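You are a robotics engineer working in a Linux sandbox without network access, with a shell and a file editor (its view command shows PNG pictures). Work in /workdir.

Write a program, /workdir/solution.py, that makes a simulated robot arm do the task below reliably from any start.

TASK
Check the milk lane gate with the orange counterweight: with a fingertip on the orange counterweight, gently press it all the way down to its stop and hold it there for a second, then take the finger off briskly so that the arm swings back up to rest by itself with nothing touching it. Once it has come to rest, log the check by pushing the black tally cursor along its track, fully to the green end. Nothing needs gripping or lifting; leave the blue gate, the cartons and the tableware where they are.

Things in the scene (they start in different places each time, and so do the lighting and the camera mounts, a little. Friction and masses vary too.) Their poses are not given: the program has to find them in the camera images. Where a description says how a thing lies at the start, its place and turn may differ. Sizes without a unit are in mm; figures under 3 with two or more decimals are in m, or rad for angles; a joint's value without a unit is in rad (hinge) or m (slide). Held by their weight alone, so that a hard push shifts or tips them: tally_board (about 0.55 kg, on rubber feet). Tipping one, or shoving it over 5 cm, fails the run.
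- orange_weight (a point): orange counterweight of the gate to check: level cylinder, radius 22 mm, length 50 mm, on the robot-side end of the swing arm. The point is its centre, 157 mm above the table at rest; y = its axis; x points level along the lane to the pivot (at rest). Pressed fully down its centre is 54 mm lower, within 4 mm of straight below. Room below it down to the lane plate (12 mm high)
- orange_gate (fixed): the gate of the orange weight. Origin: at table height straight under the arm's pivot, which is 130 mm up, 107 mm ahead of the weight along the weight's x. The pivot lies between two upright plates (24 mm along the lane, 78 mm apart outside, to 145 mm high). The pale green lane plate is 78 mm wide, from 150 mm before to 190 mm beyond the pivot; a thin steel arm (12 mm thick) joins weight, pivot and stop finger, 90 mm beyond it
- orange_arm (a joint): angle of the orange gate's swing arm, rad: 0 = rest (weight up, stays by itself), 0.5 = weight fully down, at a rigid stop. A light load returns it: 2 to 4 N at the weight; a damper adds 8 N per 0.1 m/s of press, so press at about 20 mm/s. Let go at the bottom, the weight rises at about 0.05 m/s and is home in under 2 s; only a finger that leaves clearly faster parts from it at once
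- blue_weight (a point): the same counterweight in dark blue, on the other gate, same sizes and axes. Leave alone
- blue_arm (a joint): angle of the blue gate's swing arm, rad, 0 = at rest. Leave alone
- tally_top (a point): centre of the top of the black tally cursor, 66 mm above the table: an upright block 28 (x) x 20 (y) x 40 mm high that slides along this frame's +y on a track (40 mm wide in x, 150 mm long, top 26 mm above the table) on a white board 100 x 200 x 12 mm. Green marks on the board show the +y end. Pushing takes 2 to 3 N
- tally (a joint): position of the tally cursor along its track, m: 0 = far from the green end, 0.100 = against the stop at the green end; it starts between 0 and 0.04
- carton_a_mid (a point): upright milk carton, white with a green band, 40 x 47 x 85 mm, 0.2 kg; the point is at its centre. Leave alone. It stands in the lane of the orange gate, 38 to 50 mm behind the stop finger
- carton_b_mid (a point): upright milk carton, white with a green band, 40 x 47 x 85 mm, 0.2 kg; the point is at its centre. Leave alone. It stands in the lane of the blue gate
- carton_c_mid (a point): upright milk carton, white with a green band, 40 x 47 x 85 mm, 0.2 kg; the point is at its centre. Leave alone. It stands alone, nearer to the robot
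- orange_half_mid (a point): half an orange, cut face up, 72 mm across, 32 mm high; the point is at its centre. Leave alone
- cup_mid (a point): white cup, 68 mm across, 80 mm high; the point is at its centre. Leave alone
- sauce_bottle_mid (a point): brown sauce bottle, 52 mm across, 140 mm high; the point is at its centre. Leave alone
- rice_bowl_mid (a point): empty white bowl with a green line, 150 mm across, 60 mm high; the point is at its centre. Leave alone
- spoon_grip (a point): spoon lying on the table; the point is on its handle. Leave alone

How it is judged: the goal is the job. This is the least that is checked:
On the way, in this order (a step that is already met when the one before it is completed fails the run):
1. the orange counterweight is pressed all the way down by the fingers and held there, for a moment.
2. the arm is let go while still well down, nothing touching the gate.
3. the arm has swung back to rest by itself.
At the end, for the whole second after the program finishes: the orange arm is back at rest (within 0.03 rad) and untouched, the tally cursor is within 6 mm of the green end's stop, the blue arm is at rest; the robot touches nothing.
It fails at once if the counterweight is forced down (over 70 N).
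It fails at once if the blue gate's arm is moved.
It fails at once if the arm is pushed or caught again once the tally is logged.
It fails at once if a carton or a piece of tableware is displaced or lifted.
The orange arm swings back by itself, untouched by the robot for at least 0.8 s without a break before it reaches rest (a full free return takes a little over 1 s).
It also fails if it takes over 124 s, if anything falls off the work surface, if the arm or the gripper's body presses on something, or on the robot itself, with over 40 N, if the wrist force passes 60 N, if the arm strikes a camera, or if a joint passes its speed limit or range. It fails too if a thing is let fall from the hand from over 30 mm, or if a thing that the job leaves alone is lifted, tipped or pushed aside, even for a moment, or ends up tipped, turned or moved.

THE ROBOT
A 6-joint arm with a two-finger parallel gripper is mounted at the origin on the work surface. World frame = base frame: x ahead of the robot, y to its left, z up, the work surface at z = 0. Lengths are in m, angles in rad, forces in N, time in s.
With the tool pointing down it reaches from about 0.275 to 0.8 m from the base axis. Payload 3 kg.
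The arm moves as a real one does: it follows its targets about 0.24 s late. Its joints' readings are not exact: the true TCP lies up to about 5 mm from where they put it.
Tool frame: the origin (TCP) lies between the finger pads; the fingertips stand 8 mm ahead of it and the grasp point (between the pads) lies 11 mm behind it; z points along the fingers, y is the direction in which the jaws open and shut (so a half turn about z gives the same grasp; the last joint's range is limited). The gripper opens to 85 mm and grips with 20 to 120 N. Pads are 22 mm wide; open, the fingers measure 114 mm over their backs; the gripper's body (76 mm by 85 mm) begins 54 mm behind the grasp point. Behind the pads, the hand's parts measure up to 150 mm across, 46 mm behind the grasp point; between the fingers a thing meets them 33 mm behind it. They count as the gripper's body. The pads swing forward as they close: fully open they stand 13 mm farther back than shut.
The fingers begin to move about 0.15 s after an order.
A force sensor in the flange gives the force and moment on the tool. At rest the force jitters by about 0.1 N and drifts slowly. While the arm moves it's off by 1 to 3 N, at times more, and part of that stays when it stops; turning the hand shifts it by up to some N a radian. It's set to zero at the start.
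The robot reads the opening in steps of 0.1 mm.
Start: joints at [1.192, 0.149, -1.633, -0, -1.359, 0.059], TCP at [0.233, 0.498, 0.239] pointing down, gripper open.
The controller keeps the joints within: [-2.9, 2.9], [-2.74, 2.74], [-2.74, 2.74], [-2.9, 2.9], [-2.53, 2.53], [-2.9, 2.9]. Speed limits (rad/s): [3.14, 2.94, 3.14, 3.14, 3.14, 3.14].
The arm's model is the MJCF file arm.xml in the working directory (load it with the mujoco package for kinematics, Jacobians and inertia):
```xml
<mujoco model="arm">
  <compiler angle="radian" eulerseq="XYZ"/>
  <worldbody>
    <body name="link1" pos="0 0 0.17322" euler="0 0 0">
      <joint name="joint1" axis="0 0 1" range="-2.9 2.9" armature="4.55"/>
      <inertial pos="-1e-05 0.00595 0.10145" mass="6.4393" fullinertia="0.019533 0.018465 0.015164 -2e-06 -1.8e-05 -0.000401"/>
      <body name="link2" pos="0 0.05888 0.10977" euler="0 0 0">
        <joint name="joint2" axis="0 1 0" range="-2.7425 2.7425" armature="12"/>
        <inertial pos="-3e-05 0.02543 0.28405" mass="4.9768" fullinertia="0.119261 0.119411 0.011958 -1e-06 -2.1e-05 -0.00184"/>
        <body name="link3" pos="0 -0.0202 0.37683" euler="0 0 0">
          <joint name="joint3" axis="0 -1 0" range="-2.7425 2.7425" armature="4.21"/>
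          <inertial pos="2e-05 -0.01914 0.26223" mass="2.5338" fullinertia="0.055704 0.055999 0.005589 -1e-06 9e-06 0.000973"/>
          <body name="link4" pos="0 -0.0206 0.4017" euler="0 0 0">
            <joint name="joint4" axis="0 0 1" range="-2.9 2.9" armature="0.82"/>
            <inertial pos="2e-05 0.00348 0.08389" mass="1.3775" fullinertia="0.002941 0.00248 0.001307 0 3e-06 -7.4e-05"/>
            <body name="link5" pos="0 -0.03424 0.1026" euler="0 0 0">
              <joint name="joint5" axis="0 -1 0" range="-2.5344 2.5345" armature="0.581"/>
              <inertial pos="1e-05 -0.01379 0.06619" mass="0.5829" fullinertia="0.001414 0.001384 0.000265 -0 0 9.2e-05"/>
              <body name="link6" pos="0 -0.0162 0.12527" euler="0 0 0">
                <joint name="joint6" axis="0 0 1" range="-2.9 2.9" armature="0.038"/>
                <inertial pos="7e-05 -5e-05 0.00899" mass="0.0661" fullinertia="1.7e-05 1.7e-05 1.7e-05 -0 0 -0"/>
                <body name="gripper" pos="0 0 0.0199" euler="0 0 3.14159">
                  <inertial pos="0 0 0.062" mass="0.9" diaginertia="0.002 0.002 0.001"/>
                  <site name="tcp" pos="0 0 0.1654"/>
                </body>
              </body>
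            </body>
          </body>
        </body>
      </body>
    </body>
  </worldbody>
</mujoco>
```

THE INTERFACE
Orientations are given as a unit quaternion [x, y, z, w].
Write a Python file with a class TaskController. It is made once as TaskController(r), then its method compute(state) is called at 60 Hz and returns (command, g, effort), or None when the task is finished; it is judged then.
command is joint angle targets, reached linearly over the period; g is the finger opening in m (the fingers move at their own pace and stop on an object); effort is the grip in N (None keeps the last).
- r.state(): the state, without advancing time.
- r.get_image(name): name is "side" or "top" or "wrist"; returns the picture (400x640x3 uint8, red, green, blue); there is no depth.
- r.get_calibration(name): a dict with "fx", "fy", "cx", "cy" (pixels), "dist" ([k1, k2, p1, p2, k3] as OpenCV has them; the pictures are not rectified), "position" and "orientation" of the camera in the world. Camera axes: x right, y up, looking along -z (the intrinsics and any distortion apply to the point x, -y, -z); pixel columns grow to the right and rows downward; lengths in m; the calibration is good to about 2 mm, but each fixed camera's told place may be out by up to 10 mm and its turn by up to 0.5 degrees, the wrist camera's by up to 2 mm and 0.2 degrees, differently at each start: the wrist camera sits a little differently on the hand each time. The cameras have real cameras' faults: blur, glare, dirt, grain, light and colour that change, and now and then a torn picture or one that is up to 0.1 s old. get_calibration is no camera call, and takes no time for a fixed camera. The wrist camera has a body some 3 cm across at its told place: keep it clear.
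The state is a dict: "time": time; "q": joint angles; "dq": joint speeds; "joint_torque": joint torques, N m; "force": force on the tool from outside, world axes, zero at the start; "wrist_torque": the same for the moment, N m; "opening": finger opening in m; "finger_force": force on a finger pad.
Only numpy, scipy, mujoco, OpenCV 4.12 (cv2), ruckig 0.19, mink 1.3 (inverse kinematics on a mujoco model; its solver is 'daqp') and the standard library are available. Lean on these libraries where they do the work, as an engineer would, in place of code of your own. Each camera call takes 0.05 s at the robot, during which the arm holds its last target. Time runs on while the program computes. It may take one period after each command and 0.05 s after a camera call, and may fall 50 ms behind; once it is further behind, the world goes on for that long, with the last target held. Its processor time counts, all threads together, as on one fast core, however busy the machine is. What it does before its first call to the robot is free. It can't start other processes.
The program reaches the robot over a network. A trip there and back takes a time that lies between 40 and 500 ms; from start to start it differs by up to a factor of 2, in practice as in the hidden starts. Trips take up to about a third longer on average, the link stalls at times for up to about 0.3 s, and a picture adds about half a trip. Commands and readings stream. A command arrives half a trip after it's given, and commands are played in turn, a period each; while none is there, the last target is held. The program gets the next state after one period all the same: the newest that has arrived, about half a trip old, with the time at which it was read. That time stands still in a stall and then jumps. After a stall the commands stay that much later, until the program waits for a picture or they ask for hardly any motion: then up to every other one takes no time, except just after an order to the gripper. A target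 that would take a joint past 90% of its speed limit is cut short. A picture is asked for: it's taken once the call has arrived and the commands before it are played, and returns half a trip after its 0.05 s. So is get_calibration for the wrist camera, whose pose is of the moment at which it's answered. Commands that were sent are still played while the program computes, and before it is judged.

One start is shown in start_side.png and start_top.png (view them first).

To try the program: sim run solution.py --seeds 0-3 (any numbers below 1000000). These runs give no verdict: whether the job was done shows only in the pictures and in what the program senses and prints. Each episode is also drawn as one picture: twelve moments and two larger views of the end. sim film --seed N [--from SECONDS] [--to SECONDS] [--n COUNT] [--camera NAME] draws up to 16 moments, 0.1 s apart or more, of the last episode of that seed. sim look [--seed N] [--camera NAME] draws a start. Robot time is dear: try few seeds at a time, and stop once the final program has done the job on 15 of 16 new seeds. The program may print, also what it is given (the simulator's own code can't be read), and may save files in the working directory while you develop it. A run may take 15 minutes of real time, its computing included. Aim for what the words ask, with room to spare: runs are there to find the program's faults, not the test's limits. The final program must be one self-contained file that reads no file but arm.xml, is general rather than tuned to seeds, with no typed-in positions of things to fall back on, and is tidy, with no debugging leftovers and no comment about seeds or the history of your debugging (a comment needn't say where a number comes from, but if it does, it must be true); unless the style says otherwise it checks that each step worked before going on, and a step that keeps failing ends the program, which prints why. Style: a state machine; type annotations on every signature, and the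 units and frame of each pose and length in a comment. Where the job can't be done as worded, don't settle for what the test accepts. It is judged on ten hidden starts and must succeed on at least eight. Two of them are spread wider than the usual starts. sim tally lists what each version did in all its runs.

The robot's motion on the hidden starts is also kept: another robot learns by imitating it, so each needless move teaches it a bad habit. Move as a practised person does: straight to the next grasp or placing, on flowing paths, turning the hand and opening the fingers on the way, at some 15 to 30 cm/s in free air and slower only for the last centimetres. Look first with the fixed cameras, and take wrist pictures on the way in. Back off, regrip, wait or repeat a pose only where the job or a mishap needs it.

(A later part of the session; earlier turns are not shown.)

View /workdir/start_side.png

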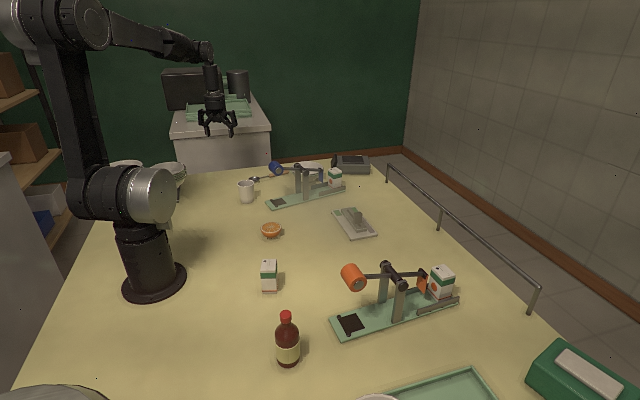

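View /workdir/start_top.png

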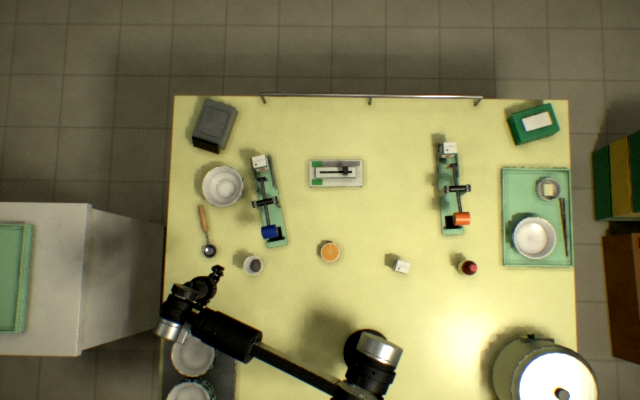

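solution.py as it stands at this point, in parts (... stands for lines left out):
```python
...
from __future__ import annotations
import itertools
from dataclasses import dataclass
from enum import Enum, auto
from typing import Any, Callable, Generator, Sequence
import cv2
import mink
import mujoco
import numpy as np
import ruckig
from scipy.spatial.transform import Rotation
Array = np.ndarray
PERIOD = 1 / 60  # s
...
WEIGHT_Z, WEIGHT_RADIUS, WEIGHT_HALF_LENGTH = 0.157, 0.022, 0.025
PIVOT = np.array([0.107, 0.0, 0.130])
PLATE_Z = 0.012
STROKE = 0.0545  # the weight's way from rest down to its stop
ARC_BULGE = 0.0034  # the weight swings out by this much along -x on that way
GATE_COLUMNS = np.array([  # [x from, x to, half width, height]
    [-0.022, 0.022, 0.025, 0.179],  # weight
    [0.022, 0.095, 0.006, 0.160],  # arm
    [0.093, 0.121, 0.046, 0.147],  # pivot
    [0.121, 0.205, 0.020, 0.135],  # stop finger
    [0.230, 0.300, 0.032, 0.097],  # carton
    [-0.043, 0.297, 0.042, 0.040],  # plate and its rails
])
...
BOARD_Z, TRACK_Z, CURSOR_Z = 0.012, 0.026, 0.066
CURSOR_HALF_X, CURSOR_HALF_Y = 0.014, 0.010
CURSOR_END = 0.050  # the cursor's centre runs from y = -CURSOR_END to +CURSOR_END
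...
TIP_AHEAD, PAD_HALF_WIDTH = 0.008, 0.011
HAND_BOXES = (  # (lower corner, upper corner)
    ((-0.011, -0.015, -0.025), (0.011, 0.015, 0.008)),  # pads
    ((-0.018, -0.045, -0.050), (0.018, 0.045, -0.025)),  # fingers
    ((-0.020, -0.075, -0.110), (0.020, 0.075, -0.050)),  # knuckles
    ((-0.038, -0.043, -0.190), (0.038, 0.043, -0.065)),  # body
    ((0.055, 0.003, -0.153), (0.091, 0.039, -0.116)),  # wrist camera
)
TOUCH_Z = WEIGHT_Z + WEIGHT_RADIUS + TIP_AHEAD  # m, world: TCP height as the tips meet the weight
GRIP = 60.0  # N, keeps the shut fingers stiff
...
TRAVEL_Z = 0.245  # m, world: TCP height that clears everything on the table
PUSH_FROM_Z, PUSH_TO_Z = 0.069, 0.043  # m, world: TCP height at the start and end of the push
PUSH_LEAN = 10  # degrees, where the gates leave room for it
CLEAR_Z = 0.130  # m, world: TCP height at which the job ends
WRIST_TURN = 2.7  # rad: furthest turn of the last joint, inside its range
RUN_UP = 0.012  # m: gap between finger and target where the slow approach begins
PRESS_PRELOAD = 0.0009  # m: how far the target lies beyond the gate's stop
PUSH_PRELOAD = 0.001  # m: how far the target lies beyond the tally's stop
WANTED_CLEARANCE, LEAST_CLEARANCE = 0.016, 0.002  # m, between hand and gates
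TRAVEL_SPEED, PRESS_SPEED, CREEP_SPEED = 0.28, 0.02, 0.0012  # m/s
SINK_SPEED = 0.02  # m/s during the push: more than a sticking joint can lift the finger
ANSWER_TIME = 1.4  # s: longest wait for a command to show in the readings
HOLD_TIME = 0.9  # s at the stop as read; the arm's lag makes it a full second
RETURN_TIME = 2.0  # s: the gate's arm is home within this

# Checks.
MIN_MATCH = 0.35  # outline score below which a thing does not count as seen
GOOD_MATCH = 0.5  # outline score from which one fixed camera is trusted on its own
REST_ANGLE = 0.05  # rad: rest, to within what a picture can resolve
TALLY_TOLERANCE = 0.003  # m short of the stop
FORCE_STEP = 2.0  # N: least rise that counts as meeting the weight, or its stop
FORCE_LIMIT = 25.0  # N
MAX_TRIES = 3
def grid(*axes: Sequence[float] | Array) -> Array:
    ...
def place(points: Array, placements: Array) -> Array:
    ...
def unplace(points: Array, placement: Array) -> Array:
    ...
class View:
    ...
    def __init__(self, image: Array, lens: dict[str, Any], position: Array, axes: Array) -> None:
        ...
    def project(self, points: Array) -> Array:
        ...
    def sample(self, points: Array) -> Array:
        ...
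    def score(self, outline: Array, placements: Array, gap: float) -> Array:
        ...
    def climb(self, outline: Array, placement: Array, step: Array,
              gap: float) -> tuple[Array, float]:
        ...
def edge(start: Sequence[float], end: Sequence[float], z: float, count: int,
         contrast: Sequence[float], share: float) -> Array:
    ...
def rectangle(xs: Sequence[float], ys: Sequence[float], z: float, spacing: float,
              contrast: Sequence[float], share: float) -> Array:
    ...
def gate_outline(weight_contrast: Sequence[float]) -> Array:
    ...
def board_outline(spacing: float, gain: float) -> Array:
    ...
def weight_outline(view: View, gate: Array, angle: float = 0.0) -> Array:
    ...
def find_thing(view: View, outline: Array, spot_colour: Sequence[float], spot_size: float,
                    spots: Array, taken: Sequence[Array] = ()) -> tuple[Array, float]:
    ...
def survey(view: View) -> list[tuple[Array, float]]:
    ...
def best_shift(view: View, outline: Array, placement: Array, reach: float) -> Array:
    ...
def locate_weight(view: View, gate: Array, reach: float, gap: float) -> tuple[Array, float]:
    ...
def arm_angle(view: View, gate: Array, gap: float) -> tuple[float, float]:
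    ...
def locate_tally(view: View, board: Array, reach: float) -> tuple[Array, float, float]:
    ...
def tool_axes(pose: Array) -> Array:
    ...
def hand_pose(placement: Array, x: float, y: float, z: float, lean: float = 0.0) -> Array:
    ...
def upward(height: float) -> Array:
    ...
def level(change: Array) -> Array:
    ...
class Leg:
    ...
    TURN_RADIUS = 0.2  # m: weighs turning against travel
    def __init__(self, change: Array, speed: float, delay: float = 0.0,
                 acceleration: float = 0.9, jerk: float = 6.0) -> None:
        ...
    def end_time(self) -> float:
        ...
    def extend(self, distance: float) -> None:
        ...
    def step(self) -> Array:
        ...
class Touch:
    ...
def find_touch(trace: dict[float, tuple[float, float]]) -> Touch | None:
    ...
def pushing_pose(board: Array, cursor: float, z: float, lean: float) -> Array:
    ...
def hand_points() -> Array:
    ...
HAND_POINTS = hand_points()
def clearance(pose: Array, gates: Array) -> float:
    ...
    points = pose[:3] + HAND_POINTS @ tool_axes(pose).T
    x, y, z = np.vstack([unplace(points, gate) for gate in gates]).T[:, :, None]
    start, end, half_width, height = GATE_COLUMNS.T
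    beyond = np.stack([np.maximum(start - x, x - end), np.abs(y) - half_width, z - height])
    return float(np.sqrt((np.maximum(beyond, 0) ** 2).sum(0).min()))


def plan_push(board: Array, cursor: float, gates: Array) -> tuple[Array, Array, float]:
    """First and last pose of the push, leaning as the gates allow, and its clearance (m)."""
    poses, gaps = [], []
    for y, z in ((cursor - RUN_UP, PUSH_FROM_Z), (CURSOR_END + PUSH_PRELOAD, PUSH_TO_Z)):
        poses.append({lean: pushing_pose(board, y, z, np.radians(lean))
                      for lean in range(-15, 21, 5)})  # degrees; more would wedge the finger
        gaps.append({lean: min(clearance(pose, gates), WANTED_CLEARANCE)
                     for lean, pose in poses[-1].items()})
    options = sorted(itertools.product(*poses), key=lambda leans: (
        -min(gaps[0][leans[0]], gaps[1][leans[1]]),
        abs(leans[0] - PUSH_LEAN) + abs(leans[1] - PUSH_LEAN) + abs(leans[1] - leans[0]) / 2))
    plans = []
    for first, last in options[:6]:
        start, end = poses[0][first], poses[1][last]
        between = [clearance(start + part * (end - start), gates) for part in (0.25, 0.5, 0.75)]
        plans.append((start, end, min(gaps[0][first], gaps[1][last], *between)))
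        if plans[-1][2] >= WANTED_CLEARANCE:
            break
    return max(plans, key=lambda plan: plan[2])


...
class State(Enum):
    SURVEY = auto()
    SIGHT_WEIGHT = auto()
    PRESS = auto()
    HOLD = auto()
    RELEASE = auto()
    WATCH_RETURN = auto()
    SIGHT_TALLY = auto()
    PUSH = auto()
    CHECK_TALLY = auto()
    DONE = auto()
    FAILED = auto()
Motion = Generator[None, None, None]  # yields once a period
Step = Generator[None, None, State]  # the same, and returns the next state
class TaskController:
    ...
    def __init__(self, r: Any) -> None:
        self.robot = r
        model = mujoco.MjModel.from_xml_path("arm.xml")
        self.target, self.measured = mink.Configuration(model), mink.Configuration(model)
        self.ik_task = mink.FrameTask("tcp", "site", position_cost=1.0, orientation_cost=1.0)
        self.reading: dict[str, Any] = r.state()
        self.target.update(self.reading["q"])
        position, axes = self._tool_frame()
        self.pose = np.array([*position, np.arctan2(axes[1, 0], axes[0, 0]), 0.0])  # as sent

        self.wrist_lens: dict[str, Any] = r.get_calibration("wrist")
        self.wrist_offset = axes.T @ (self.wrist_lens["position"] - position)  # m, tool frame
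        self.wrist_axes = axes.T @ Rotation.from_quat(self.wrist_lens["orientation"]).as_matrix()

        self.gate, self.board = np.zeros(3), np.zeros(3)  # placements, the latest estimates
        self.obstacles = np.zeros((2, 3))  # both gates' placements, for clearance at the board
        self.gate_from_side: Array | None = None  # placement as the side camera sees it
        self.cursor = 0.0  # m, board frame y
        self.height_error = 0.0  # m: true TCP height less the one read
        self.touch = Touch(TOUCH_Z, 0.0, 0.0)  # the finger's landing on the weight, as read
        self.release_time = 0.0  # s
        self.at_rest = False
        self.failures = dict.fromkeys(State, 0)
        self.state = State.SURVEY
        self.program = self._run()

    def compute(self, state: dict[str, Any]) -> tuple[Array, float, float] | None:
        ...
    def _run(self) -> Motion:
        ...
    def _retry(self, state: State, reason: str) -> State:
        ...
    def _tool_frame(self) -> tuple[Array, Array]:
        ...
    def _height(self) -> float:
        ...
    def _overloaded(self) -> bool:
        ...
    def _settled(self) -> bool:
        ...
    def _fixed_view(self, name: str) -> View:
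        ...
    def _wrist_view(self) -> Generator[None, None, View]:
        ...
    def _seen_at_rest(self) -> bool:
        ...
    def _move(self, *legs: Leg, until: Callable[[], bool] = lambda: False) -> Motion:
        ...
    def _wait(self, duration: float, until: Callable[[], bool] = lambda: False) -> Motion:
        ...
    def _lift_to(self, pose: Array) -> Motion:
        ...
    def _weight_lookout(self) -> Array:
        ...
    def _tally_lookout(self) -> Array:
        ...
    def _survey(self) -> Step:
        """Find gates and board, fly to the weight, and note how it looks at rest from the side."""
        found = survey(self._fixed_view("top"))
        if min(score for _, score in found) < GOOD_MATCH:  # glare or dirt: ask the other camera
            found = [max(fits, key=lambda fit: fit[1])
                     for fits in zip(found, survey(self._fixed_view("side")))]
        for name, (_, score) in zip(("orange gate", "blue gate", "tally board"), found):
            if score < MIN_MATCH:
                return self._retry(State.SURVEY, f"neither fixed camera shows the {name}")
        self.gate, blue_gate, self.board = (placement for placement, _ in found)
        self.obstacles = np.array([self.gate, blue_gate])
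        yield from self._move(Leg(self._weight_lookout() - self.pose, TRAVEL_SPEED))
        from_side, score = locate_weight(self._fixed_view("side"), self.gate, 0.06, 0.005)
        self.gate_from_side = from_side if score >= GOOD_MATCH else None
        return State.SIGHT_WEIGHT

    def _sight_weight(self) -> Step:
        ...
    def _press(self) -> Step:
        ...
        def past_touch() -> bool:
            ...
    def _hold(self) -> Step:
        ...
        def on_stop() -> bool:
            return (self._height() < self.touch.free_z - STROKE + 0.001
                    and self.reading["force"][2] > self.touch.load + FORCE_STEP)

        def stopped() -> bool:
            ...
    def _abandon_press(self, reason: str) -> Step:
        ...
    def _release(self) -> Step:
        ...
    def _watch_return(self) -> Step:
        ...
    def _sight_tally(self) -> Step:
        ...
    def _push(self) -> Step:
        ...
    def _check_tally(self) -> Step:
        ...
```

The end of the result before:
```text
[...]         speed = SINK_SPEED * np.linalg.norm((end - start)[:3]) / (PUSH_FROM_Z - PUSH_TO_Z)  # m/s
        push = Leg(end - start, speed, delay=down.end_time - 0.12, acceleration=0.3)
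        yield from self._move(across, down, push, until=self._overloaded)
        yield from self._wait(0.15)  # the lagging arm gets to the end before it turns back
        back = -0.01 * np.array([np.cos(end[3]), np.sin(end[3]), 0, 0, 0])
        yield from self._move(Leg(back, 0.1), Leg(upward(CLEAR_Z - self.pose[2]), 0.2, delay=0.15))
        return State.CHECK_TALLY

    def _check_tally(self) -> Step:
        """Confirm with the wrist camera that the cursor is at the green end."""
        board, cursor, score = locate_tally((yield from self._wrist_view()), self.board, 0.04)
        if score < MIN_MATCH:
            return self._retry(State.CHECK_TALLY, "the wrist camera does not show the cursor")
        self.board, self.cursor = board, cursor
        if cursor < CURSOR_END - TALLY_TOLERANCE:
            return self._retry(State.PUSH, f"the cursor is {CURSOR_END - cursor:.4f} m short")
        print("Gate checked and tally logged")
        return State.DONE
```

```bash
cd /workdir; sed -i 's/self.touch.free_z - STROKE + 0.001$/self.touch.free_z - STROKE + 0.002/; s/m\/s during the push: more than a sticking joint can lift the finger/m\/s during the push, so that tracking errors do not lift the cursor/' solution.py; grep -n "STROKE + 0.002\|^SINK" solution.py; sim run solution.py --seeds 5000-5015 | tee d/final.txt | grep -v drawn; python - <<'E'
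import cv2,glob,numpy as np,re
fs=re.findall(r'picture: (\S+)',open('/workdir/d/final.txt').read());print(len(fs))
for k in (0,8):
    T=[cv2.resize(cv2.imread(f)[675:],None,fx=.8,fy=.8,interpolation=cv2.INTER_AREA) for f in fs[k:k+8]]
    if len(T)==8: cv2.imwrite(f'/workdir/d/e{k}.png',np.vstack([np.hstack(T[i:i+2]) for i in range(0,8,2)]))
E
```

```text
80:SINK_SPEED = 0.02  # m/s during the push, so that tracking errors do not lift the cursor
652:            return (self._height() < self.touch.free_z - STROKE + 0.002
seed 5000: ran (21.25 s, 0.11 s of it while the program computed)
  peaks (forces smoothed over 0.04 s; joint_speed as a share of its limit): {'wrist_N': 13.25, 'joint_speed': 0.31}
  printed:
    Gate checked and tally logged
seed 5001: ran (21.64 s, 0.1 s of it while the program computed)
  peaks (forces smoothed over 0.04 s; joint_speed as a share of its limit): {'wrist_N': 13.62, 'joint_speed': 0.26}
  printed:
    Gate checked and tally logged
seed 5002: ran (20.71 s, 0.11 s of it while the program computed)
  peaks (forces smoothed over 0.04 s; joint_speed as a share of its limit): {'wrist_N': 13.49, 'joint_speed': 0.23}
  printed:
    Gate checked and tally logged
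seed 5003: ran (19.91 s, 0.1 s of it while the program computed)
  peaks (forces smoothed over 0.04 s; joint_speed as a share of its limit): {'wrist_N': 13.01, 'joint_speed': 0.33}
  printed:
    Gate checked and tally logged
seed 5004: ran (22.07 s, 0.09 s of it while the program computed)
  peaks (forces smoothed over 0.04 s; joint_speed as a share of its limit): {'wrist_N': 14.1, 'joint_speed': 0.36}
  printed:
    Gate checked and tally logged
seed 5005: ran (20.72 s, 0.09 s of it while the program computed)
  peaks (forces smoothed over 0.04 s; joint_speed as a share of its limit): {'wrist_N': 13.08, 'joint_speed': 0.26}
  printed:
    Gate checked and tally logged
seed 5006: ran (20.37 s, 0.1 s of it while the program computed)
  peaks (forces smoothed over 0.04 s; joint_speed as a share of its limit): {'wrist_N': 12.77, 'joint_speed': 0.22}
  printed:
    Gate checked and tally logged
seed 5007: ran (22.42 s, 0.1 s of it while the program computed)
  peaks (forces smoothed over 0.04 s; joint_speed as a share of its limit): {'wrist_N': 10.56, 'joint_speed': 0.3}
  printed:
    Gate checked and tally logged
seed 5008: ran (19.71 s, 0.1 s of it while the program computed)
  peaks (forces smoothed over 0.04 s; joint_speed as a share of its limit): {'wrist_N': 11.52, 'joint_speed': 0.27}
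  printed:
    Gate checked and tally logged
seed 5009: ran (23.82 s, 0.09 s of it while the program computed)
  peaks (forces smoothed over 0.04 s; joint_speed as a share of its limit): {'wrist_N': 19.7, 'joint_speed': 0.24}
  printed:
    Gate checked and tally logged
seed 5010: ran (29.71 s, 0.08 s of it while the program computed)
  peaks (forces smoothed over 0.04 s; joint_speed as a share of its limit): {'wrist_N': 12.66, 'joint_speed': 0.23}
  printed:
    Gate checked and tally logged
seed 5011: ran (21.76 s, 0.1 s of it while the program computed)
  peaks (forces smoothed over 0.04 s; joint_speed as a share of its limit): {'wrist_N': 14.71, 'joint_speed': 0.34}
  printed:
    Gate checked and tally logged
seed 5012: ran (19.73 s, 0.09 s of it while the program computed)
  peaks (forces smoothed over 0.04 s; joint_speed as a share of its limit): {'wrist_N': 10.44, 'joint_speed': 0.22}
  printed:
    Gate checked and tally logged
seed 5013: ran (22.14 s, 0.09 s of it while the program computed)
  peaks (forces smoothed over 0.04 s; joint_speed as a share of its limit): {'wrist_N': 12.16, 'joint_speed': 0.27}
  printed:
    Gate checked and tally logged
seed 5014: ran (19.95 s, 0.09 s of it while the program computed)
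  peaks (forces smoothed over 0.04 s; joint_speed as a share of its limit): {'wrist_N': 12.06, 'joint_speed': 0.38}
  printed:
    Gate checked and tally logged
seed 5015: ran (24.27 s, 0.1 s of it while the program computed)
  peaks (forces smoothed over 0.04 s; joint_speed as a share of its limit): {'wrist_N': 10.75, 'joint_speed': 0.29}
  printed:
    Gate checked and tally logged
16 run
16
```

View /workdir/d/e0.png

View /workdir/d/e8.png

```bash
cd /workdir; sim film --seed 5010 --from 8 --to 28 --n 16 --camera side; sim tally
```

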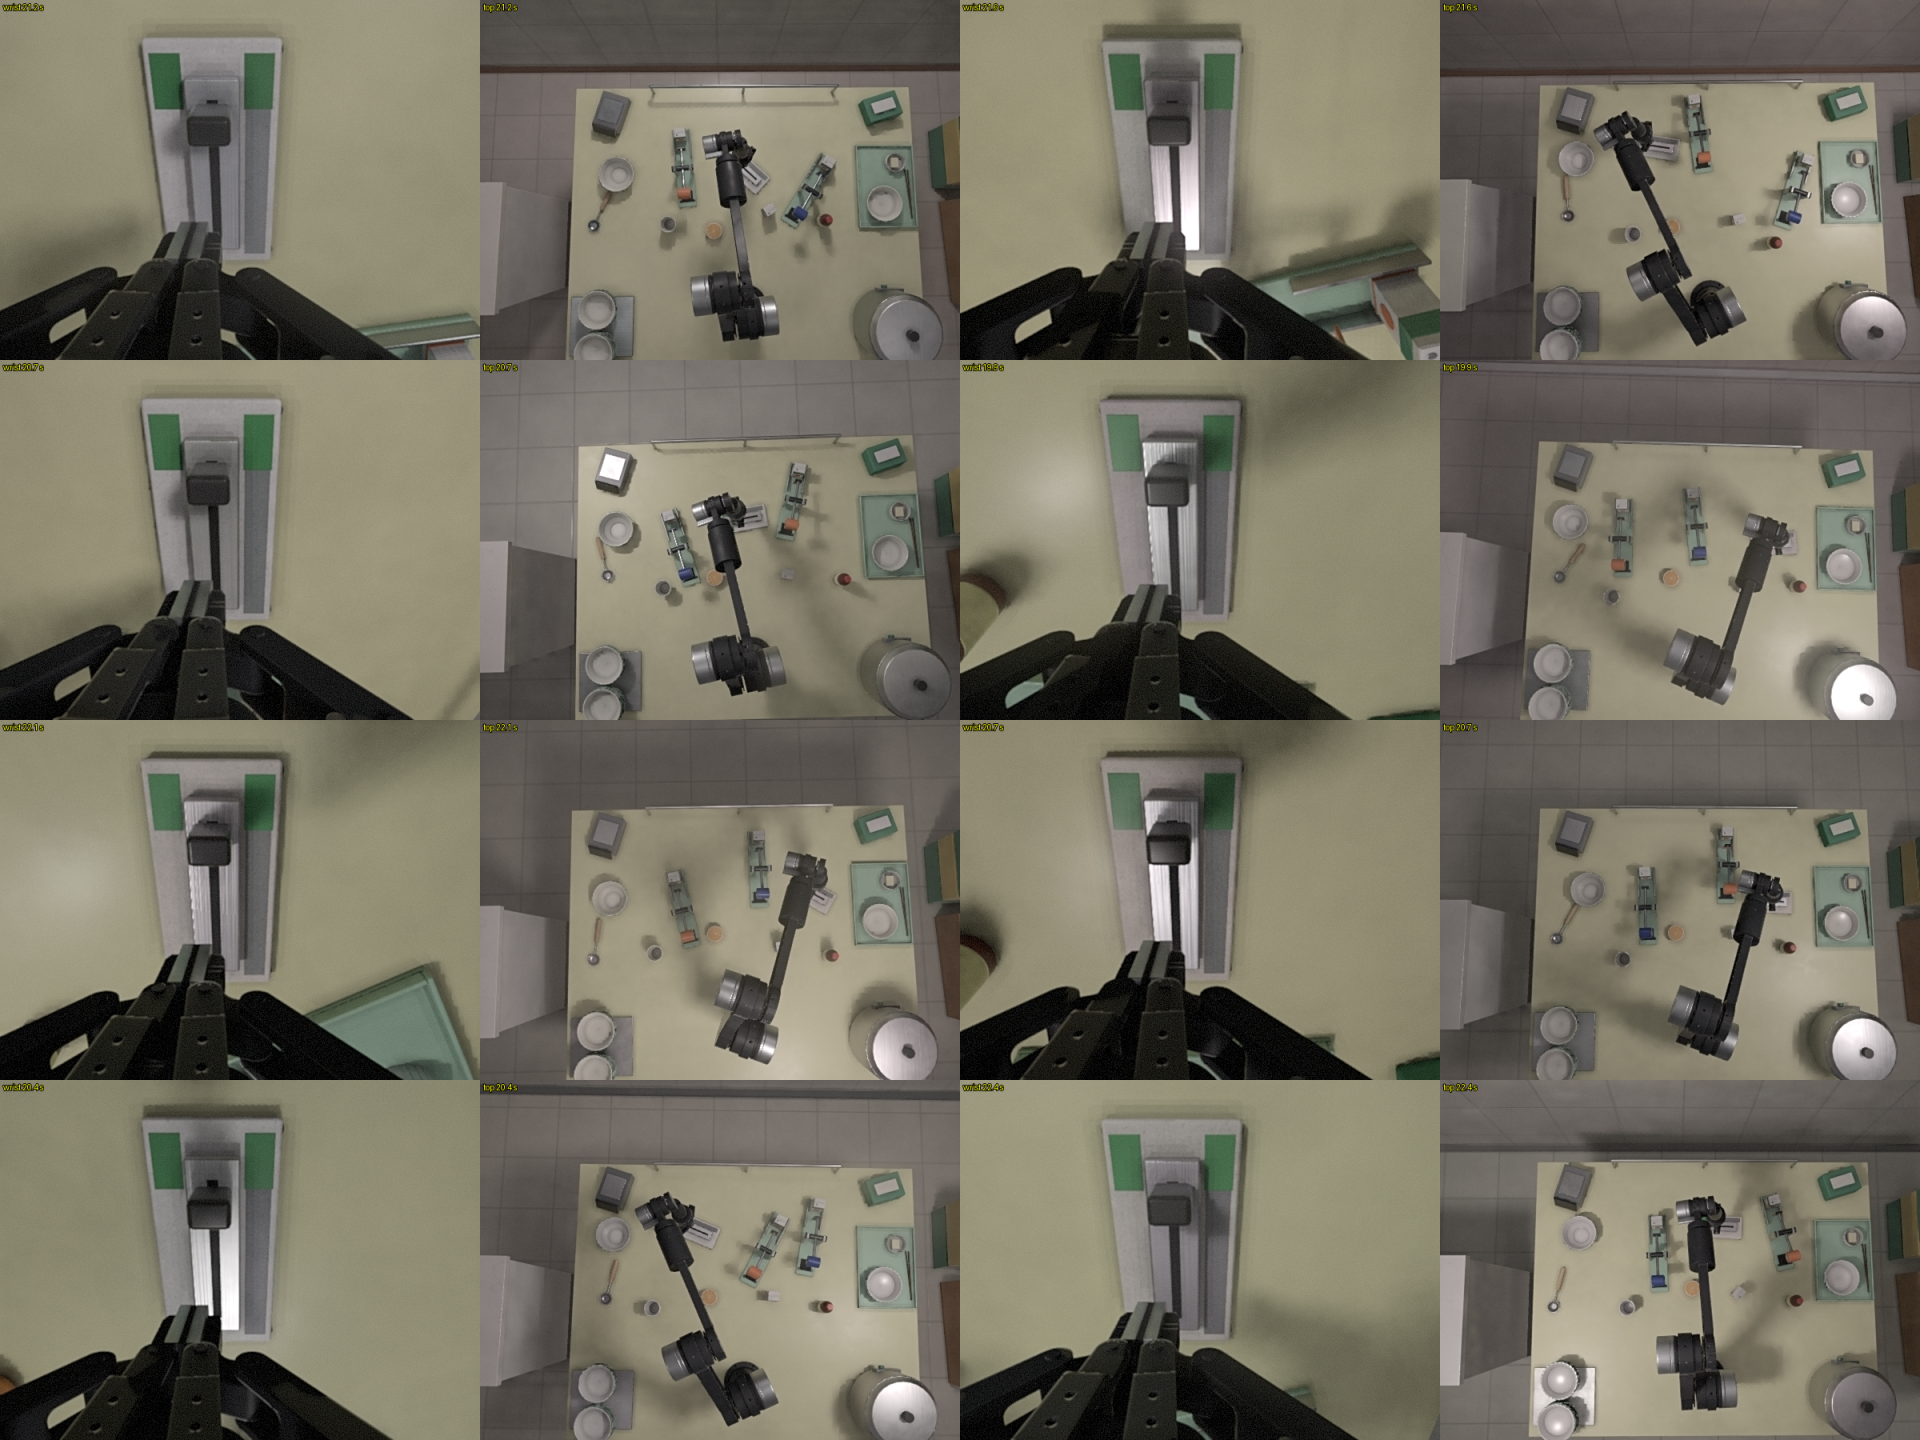

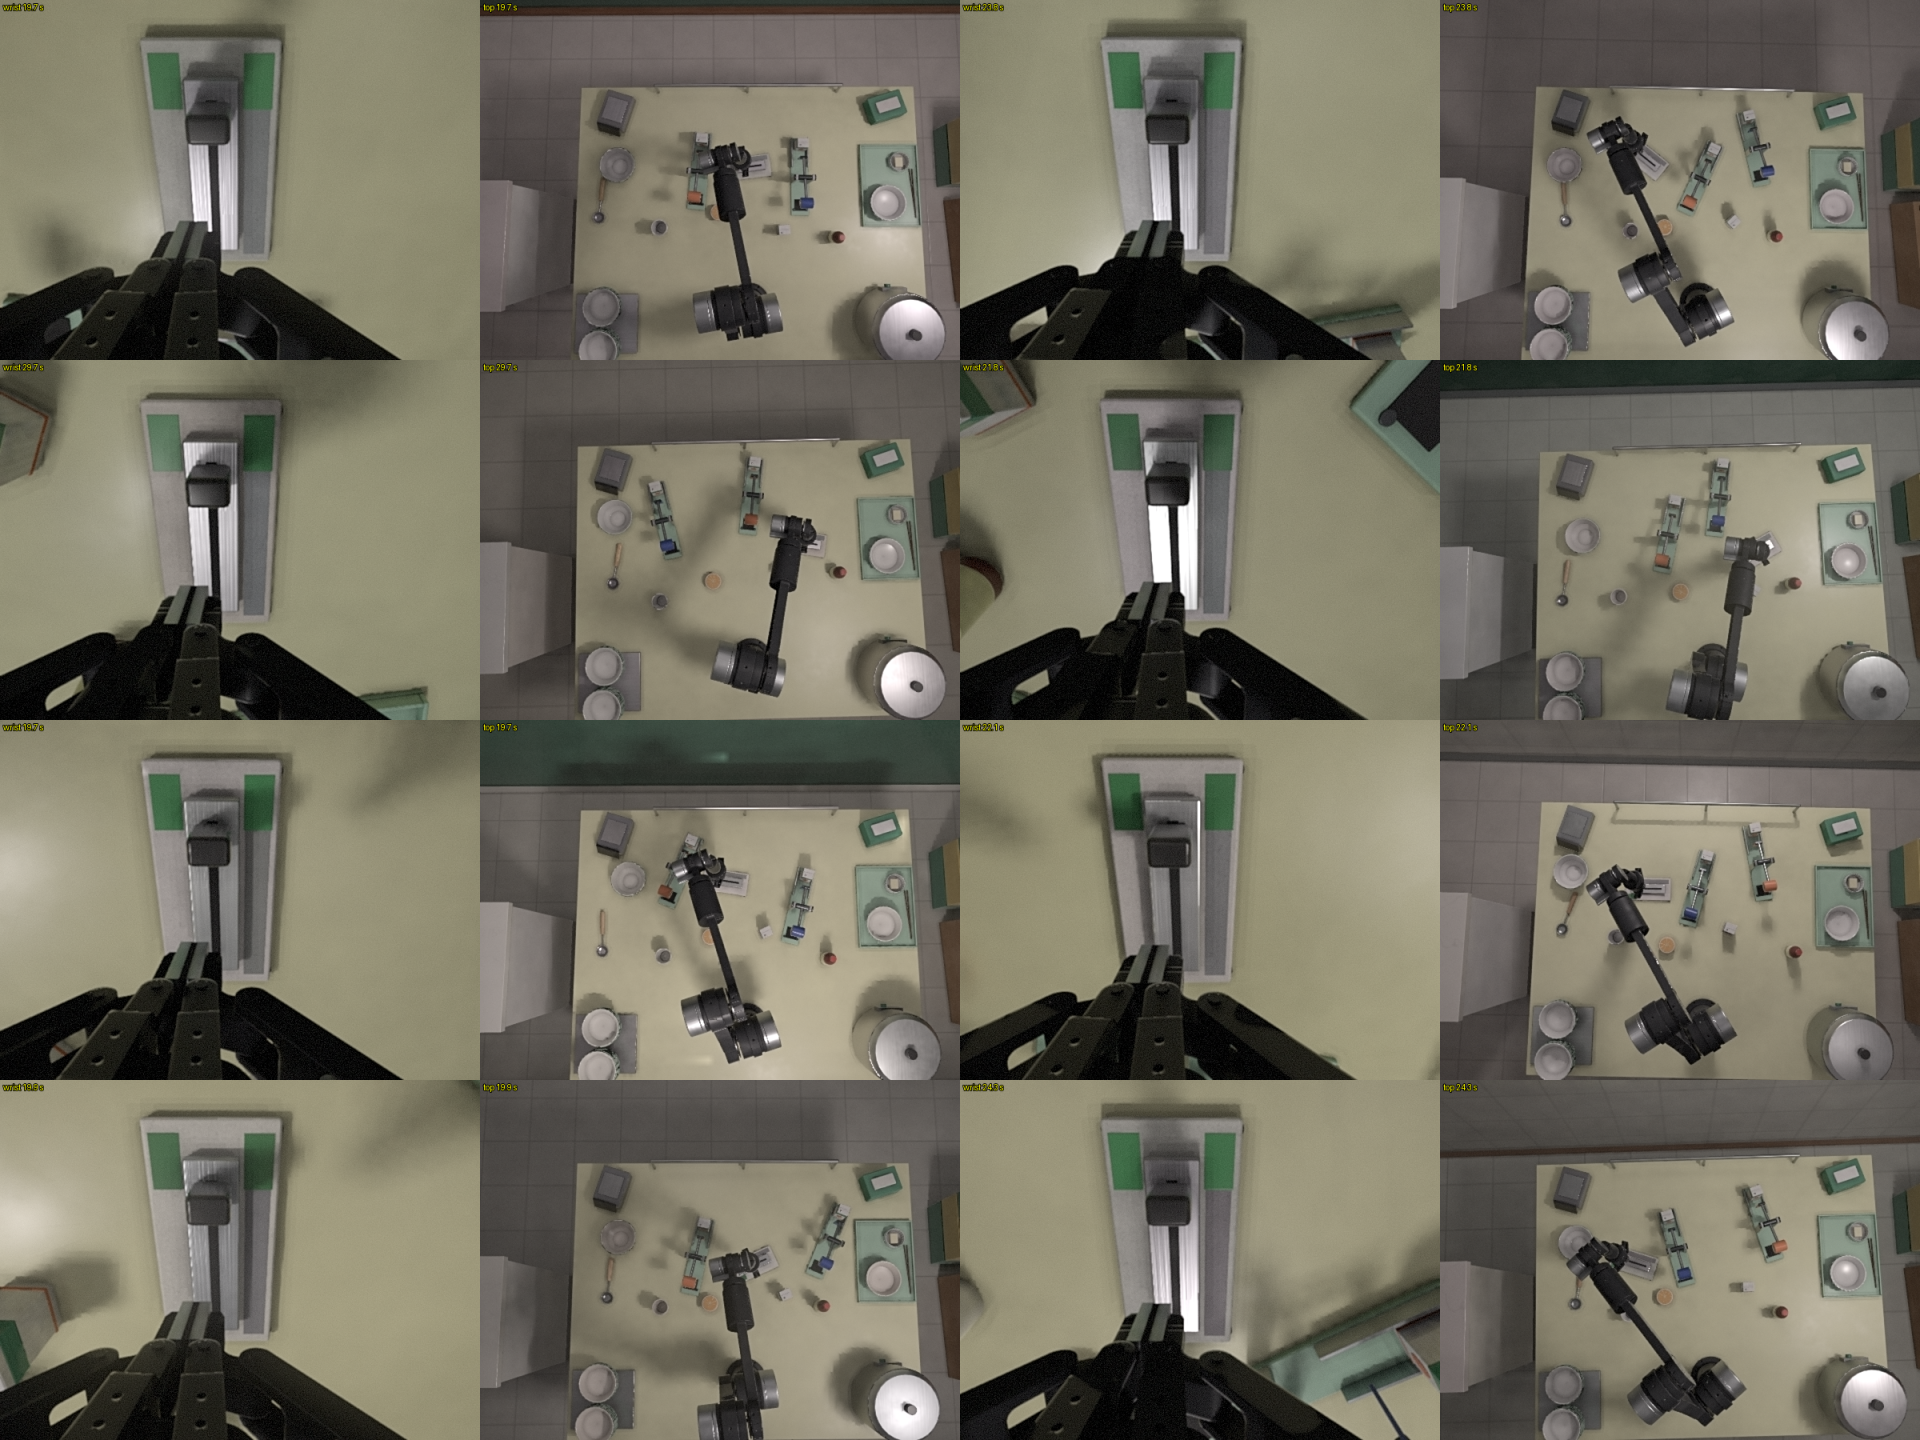

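```text
picture: /workdir/pics/part_2_5010.png
version 1, grab.py: 2 runs, on seeds 0-1; peak wrist force 0 N, highest fall 0 mm, largest shift of a thing to be left alone 0 mm
version 2, probe.py: 2 runs, on seeds 28,39; peak wrist force 48 N, highest fall 0 mm, largest shift of a thing to be left alone 0 mm
version 3, dev.py: 6 runs, on seeds 2,28,94,107; peak wrist force 16 N, highest fall 0 mm, largest shift of a thing to be left alone 0 mm
version 4, dev.py: 22 runs, on seeds 2,4,21,39,107,123,181,200-203,1000-1007; peak wrist force 17 N, highest fall 0 mm, largest shift of a thing to be left alone 0 mm
version 5, dev2.py: 2 runs, on seeds 39,107; peak wrist force 14 N, highest fall 0 mm, largest shift of a thing to be left alone 0 mm
version 6, solution.py as it stands: 16 runs, on seeds 5000-5015; peak wrist force 20 N, highest fall 0 mm, largest shift of a thing to be left alone 0 mm
```

View /workdir/pics/part_2_5010.png

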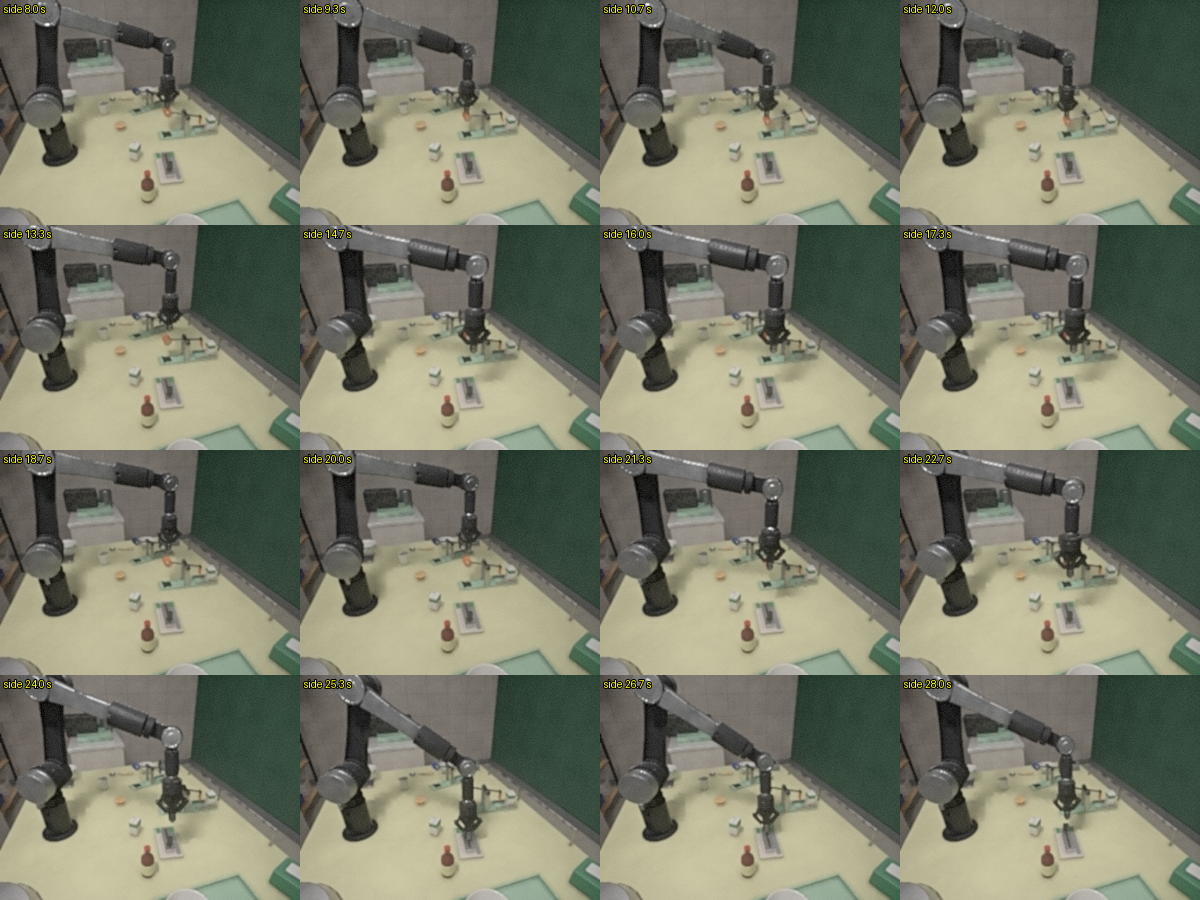

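```bash
cd /workdir; python - <<'E'
s=open('solution.py').read()
def rep(a,b):
    global s
    assert s.count(a)==1,a
    s=s.replace(a,b)
rep('''def plan_push(''','''def hides_weight(pose: Array, gate: Array, eye: Array) -> bool:
    """Whether the hand at this pose hides the gate's weight from a camera at eye (m, world)."""
    weight = np.array([*gate[:2], WEIGHT_Z])
    sight = (eye - weight) / np.linalg.norm(eye - weight)
    points = pose[:3] + HAND_POINTS @ tool_axes(pose).T - weight
    return bool(np.linalg.norm(np.cross(points, sight), axis=1).min() < WEIGHT_RADIUS)


def plan_push(''')
rep('''        from_side, score = locate_weight(self._fixed_view("side"), self.gate, 0.06, 0.005)
        self.gate_from_side = from_side if score >= GOOD_MATCH else None
''','''        side = self._fixed_view("side")
        from_side, score = locate_weight(side, self.gate, 0.06, 0.005)
        hidden = hides_weight(self._tally_lookout(), self.gate, side.position)
        self.gate_from_side = from_side if score >= GOOD_MATCH and not hidden else None
''')
rep("# placement as the side camera sees it","# placement as seen from the side, if usable")
open('solution.py','w').write(s)
E
python -c "
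from solution import *
O=np.load('d/R.npy')[:,6:]
print(np.mean([hides_weight(hand_pose(o[6:],0,-.027,.245),o[:3],np.array([.21,-.865,.667])) for o in O]))"; awk 'length>100' solution.py
sim run solution.py --seeds 5010 | grep -v drawn;  sim run solution.py --seeds 7000-7015 | tee d/final.txt | grep -v "drawn\|printed"; python - <<'E'
import cv2,numpy as np,re
fs=re.findall(r'picture: (\S+)',open('/workdir/d/final.txt').read())
T=[cv2.resize(np.hstack([cv2.imread(f)[675:,100:450],cv2.imread(f)[675:,700:1150]]),None,fx=.6,fy=.6,interpolation=cv2.INTER_AREA) for f in fs]
cv2.imwrite('/workdir/d/e0.png',np.vstack([np.hstack(T[i:i+4]) for i in range(0,16,4)]))
E
sim tally | tail -2
```

View /workdir/d/e0.png

```text
0.05
seed 5010: ran (24.93 s, 0.08 s of it while the program computed)
  peaks (forces smoothed over 0.04 s; joint_speed as a share of its limit): {'wrist_N': 12.66, 'joint_speed': 0.23}
  printed:
    Gate checked and tally logged
1 run
seed 7000: ran (21.76 s, 0.11 s of it while the program computed)
  peaks (forces smoothed over 0.04 s; joint_speed as a share of its limit): {'wrist_N': 12.26, 'joint_speed': 0.19}
    Gate checked and tally logged
seed 7001: ran (21.54 s, 0.11 s of it while the program computed)
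  peaks (forces smoothed over 0.04 s; joint_speed as a share of its limit): {'wrist_N': 11.22, 'joint_speed': 0.34}
    Gate checked and tally logged
seed 7002: ran (20.26 s, 0.11 s of it while the program computed)
  peaks (forces smoothed over 0.04 s; joint_speed as a share of its limit): {'wrist_N': 12.35, 'joint_speed': 0.27}
    Gate checked and tally logged
seed 7003: ran (23.49 s, 0.1 s of it while the program computed)
  peaks (forces smoothed over 0.04 s; joint_speed as a share of its limit): {'wrist_N': 12.27, 'joint_speed': 0.18}
    Gate checked and tally logged
seed 7004: ran (21.07 s, 0.09 s of it while the program computed)
  peaks (forces smoothed over 0.04 s; joint_speed as a share of its limit): {'wrist_N': 16.42, 'joint_speed': 0.29}
    Gate checked and tally logged
seed 7005: ran (21.75 s, 0.08 s of it while the program computed)
  peaks (forces smoothed over 0.04 s; joint_speed as a share of its limit): {'wrist_N': 11.55, 'joint_speed': 0.28}
    Gate checked and tally logged
seed 7006: ran (24.1 s, 0.08 s of it while the program computed)
  peaks (forces smoothed over 0.04 s; joint_speed as a share of its limit): {'wrist_N': 15.72, 'joint_speed': 0.33}
    Gate checked and tally logged
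seed 7007: ran (21.83 s, 0.1 s of it while the program computed)
  peaks (forces smoothed over 0.04 s; joint_speed as a share of its limit): {'wrist_N': 16.72, 'joint_speed': 0.28}
    Gate checked and tally logged
seed 7008: ran (20.52 s, 0.08 s of it while the program computed)
  peaks (forces smoothed over 0.04 s; joint_speed as a share of its limit): {'wrist_N': 15.99, 'joint_speed': 0.3}
    Gate checked and tally logged
seed 7009: ran (20.41 s, 0.09 s of it while the program computed)
  peaks (forces smoothed over 0.04 s; joint_speed as a share of its limit): {'wrist_N': 14.71, 'joint_speed': 0.26}
    Gate checked and tally logged
seed 7010: ran (21.79 s, 0.09 s of it while the program computed)
  peaks (forces smoothed over 0.04 s; joint_speed as a share of its limit): {'wrist_N': 15.32, 'joint_speed': 0.35}
    Gate checked and tally logged
seed 7011: ran (23.19 s, 0.09 s of it while the program computed)
  peaks (forces smoothed over 0.04 s; joint_speed as a share of its limit): {'wrist_N': 14.55, 'joint_speed': 0.29}
    Gate checked and tally logged
seed 7012: ran (24.72 s, 0.09 s of it while the program computed)
  peaks (forces smoothed over 0.04 s; joint_speed as a share of its limit): {'wrist_N': 15.71, 'joint_speed': 0.2}
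    Gate checked and tally logged
seed 7013: ran (19.12 s, 0.09 s of it while the program computed)
  peaks (forces smoothed over 0.04 s; joint_speed as a share of its limit): {'wrist_N': 10.25, 'joint_speed': 0.29}
    Gate checked and tally logged
seed 7014: ran (22.01 s, 0.18 s of it while the program computed)
  peaks (forces smoothed over 0.04 s; joint_speed as a share of its limit): {'wrist_N': 16.88, 'joint_speed': 0.32}
    Gate checked and tally logged
seed 7015: ran (20.72 s, 0.09 s of it while the program computed)
  peaks (forces smoothed over 0.04 s; joint_speed as a share of its limit): {'wrist_N': 12.57, 'joint_speed': 0.27}
    Gate checked and tally logged
16 run
version 6, solution.py: 16 runs, on seeds 5000-5015; peak wrist force 20 N, highest fall 0 mm, largest shift of a thing to be left alone 0 mm
version 7, solution.py as it stands: 17 runs, on seeds 5010,7000-7015; peak wrist force 17 N, highest fall 0 mm, largest shift of a thing to be left alone 0 mm
```

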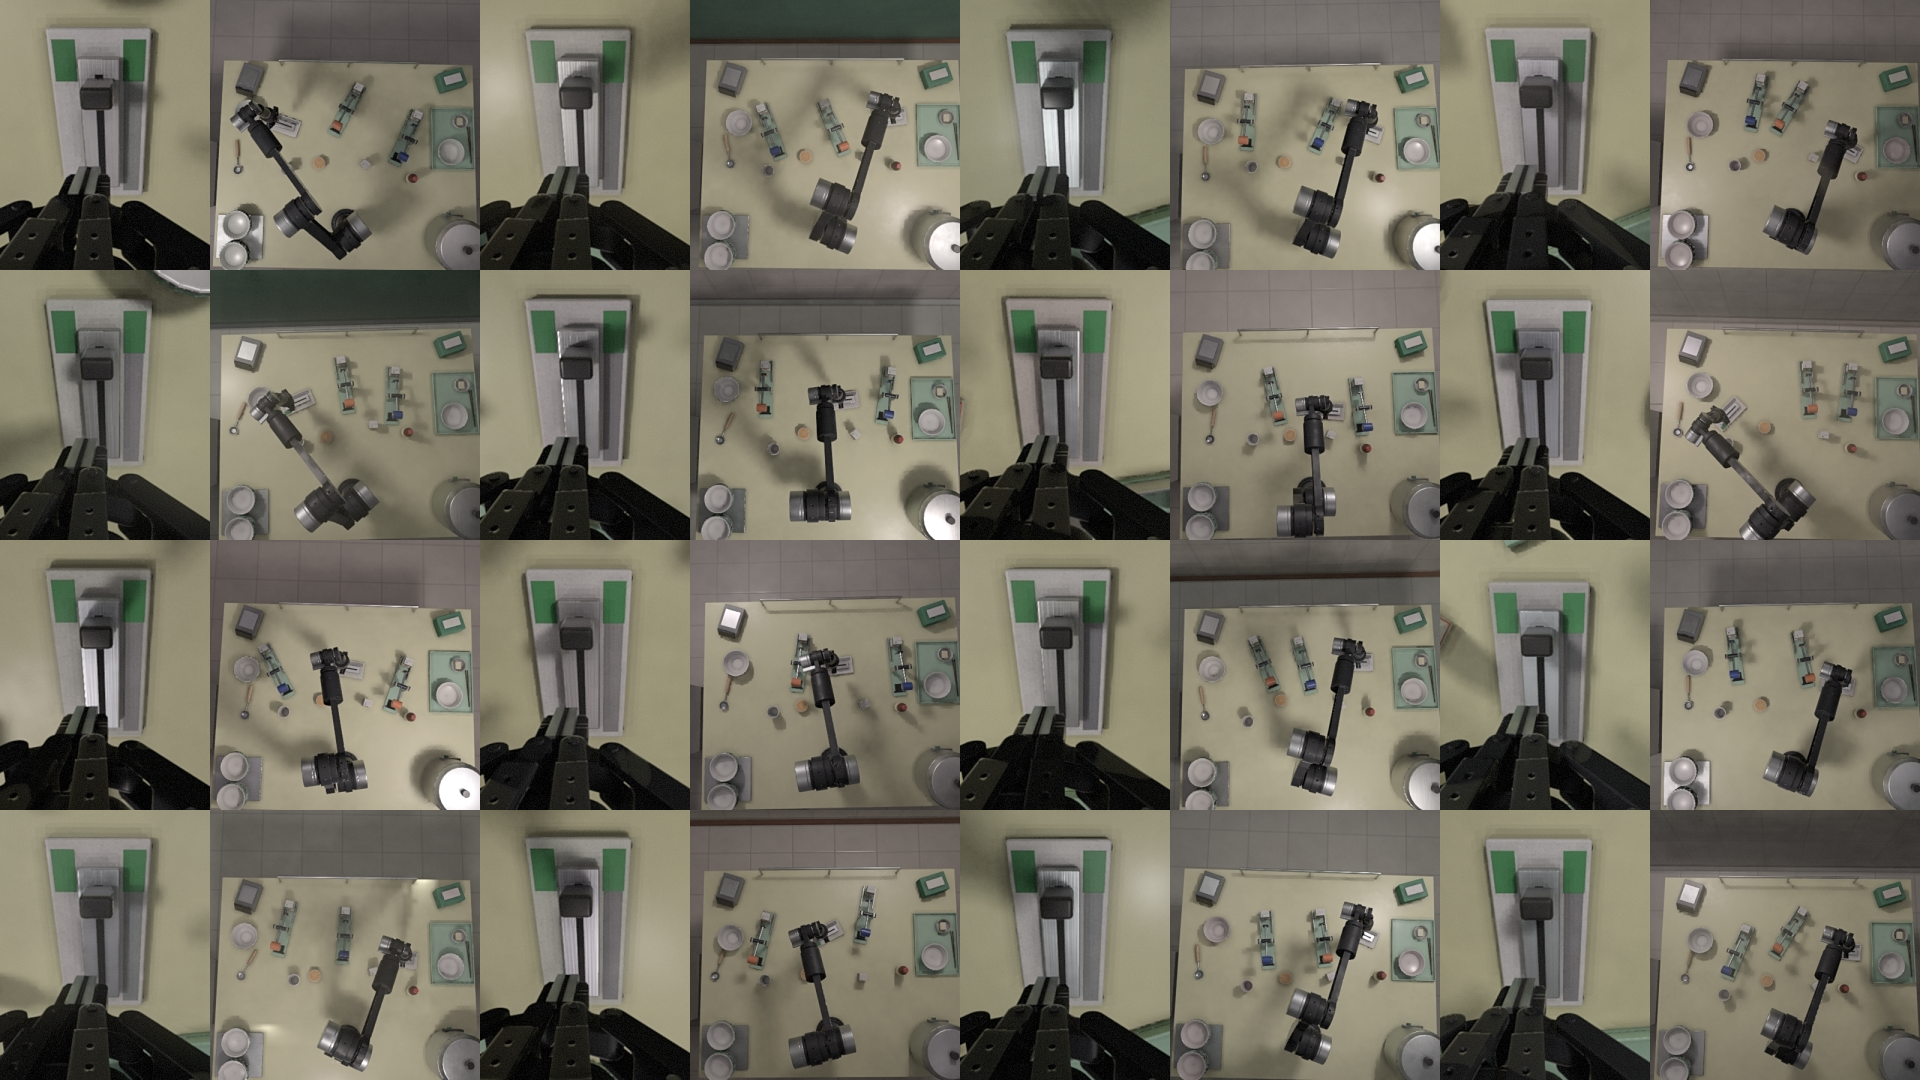

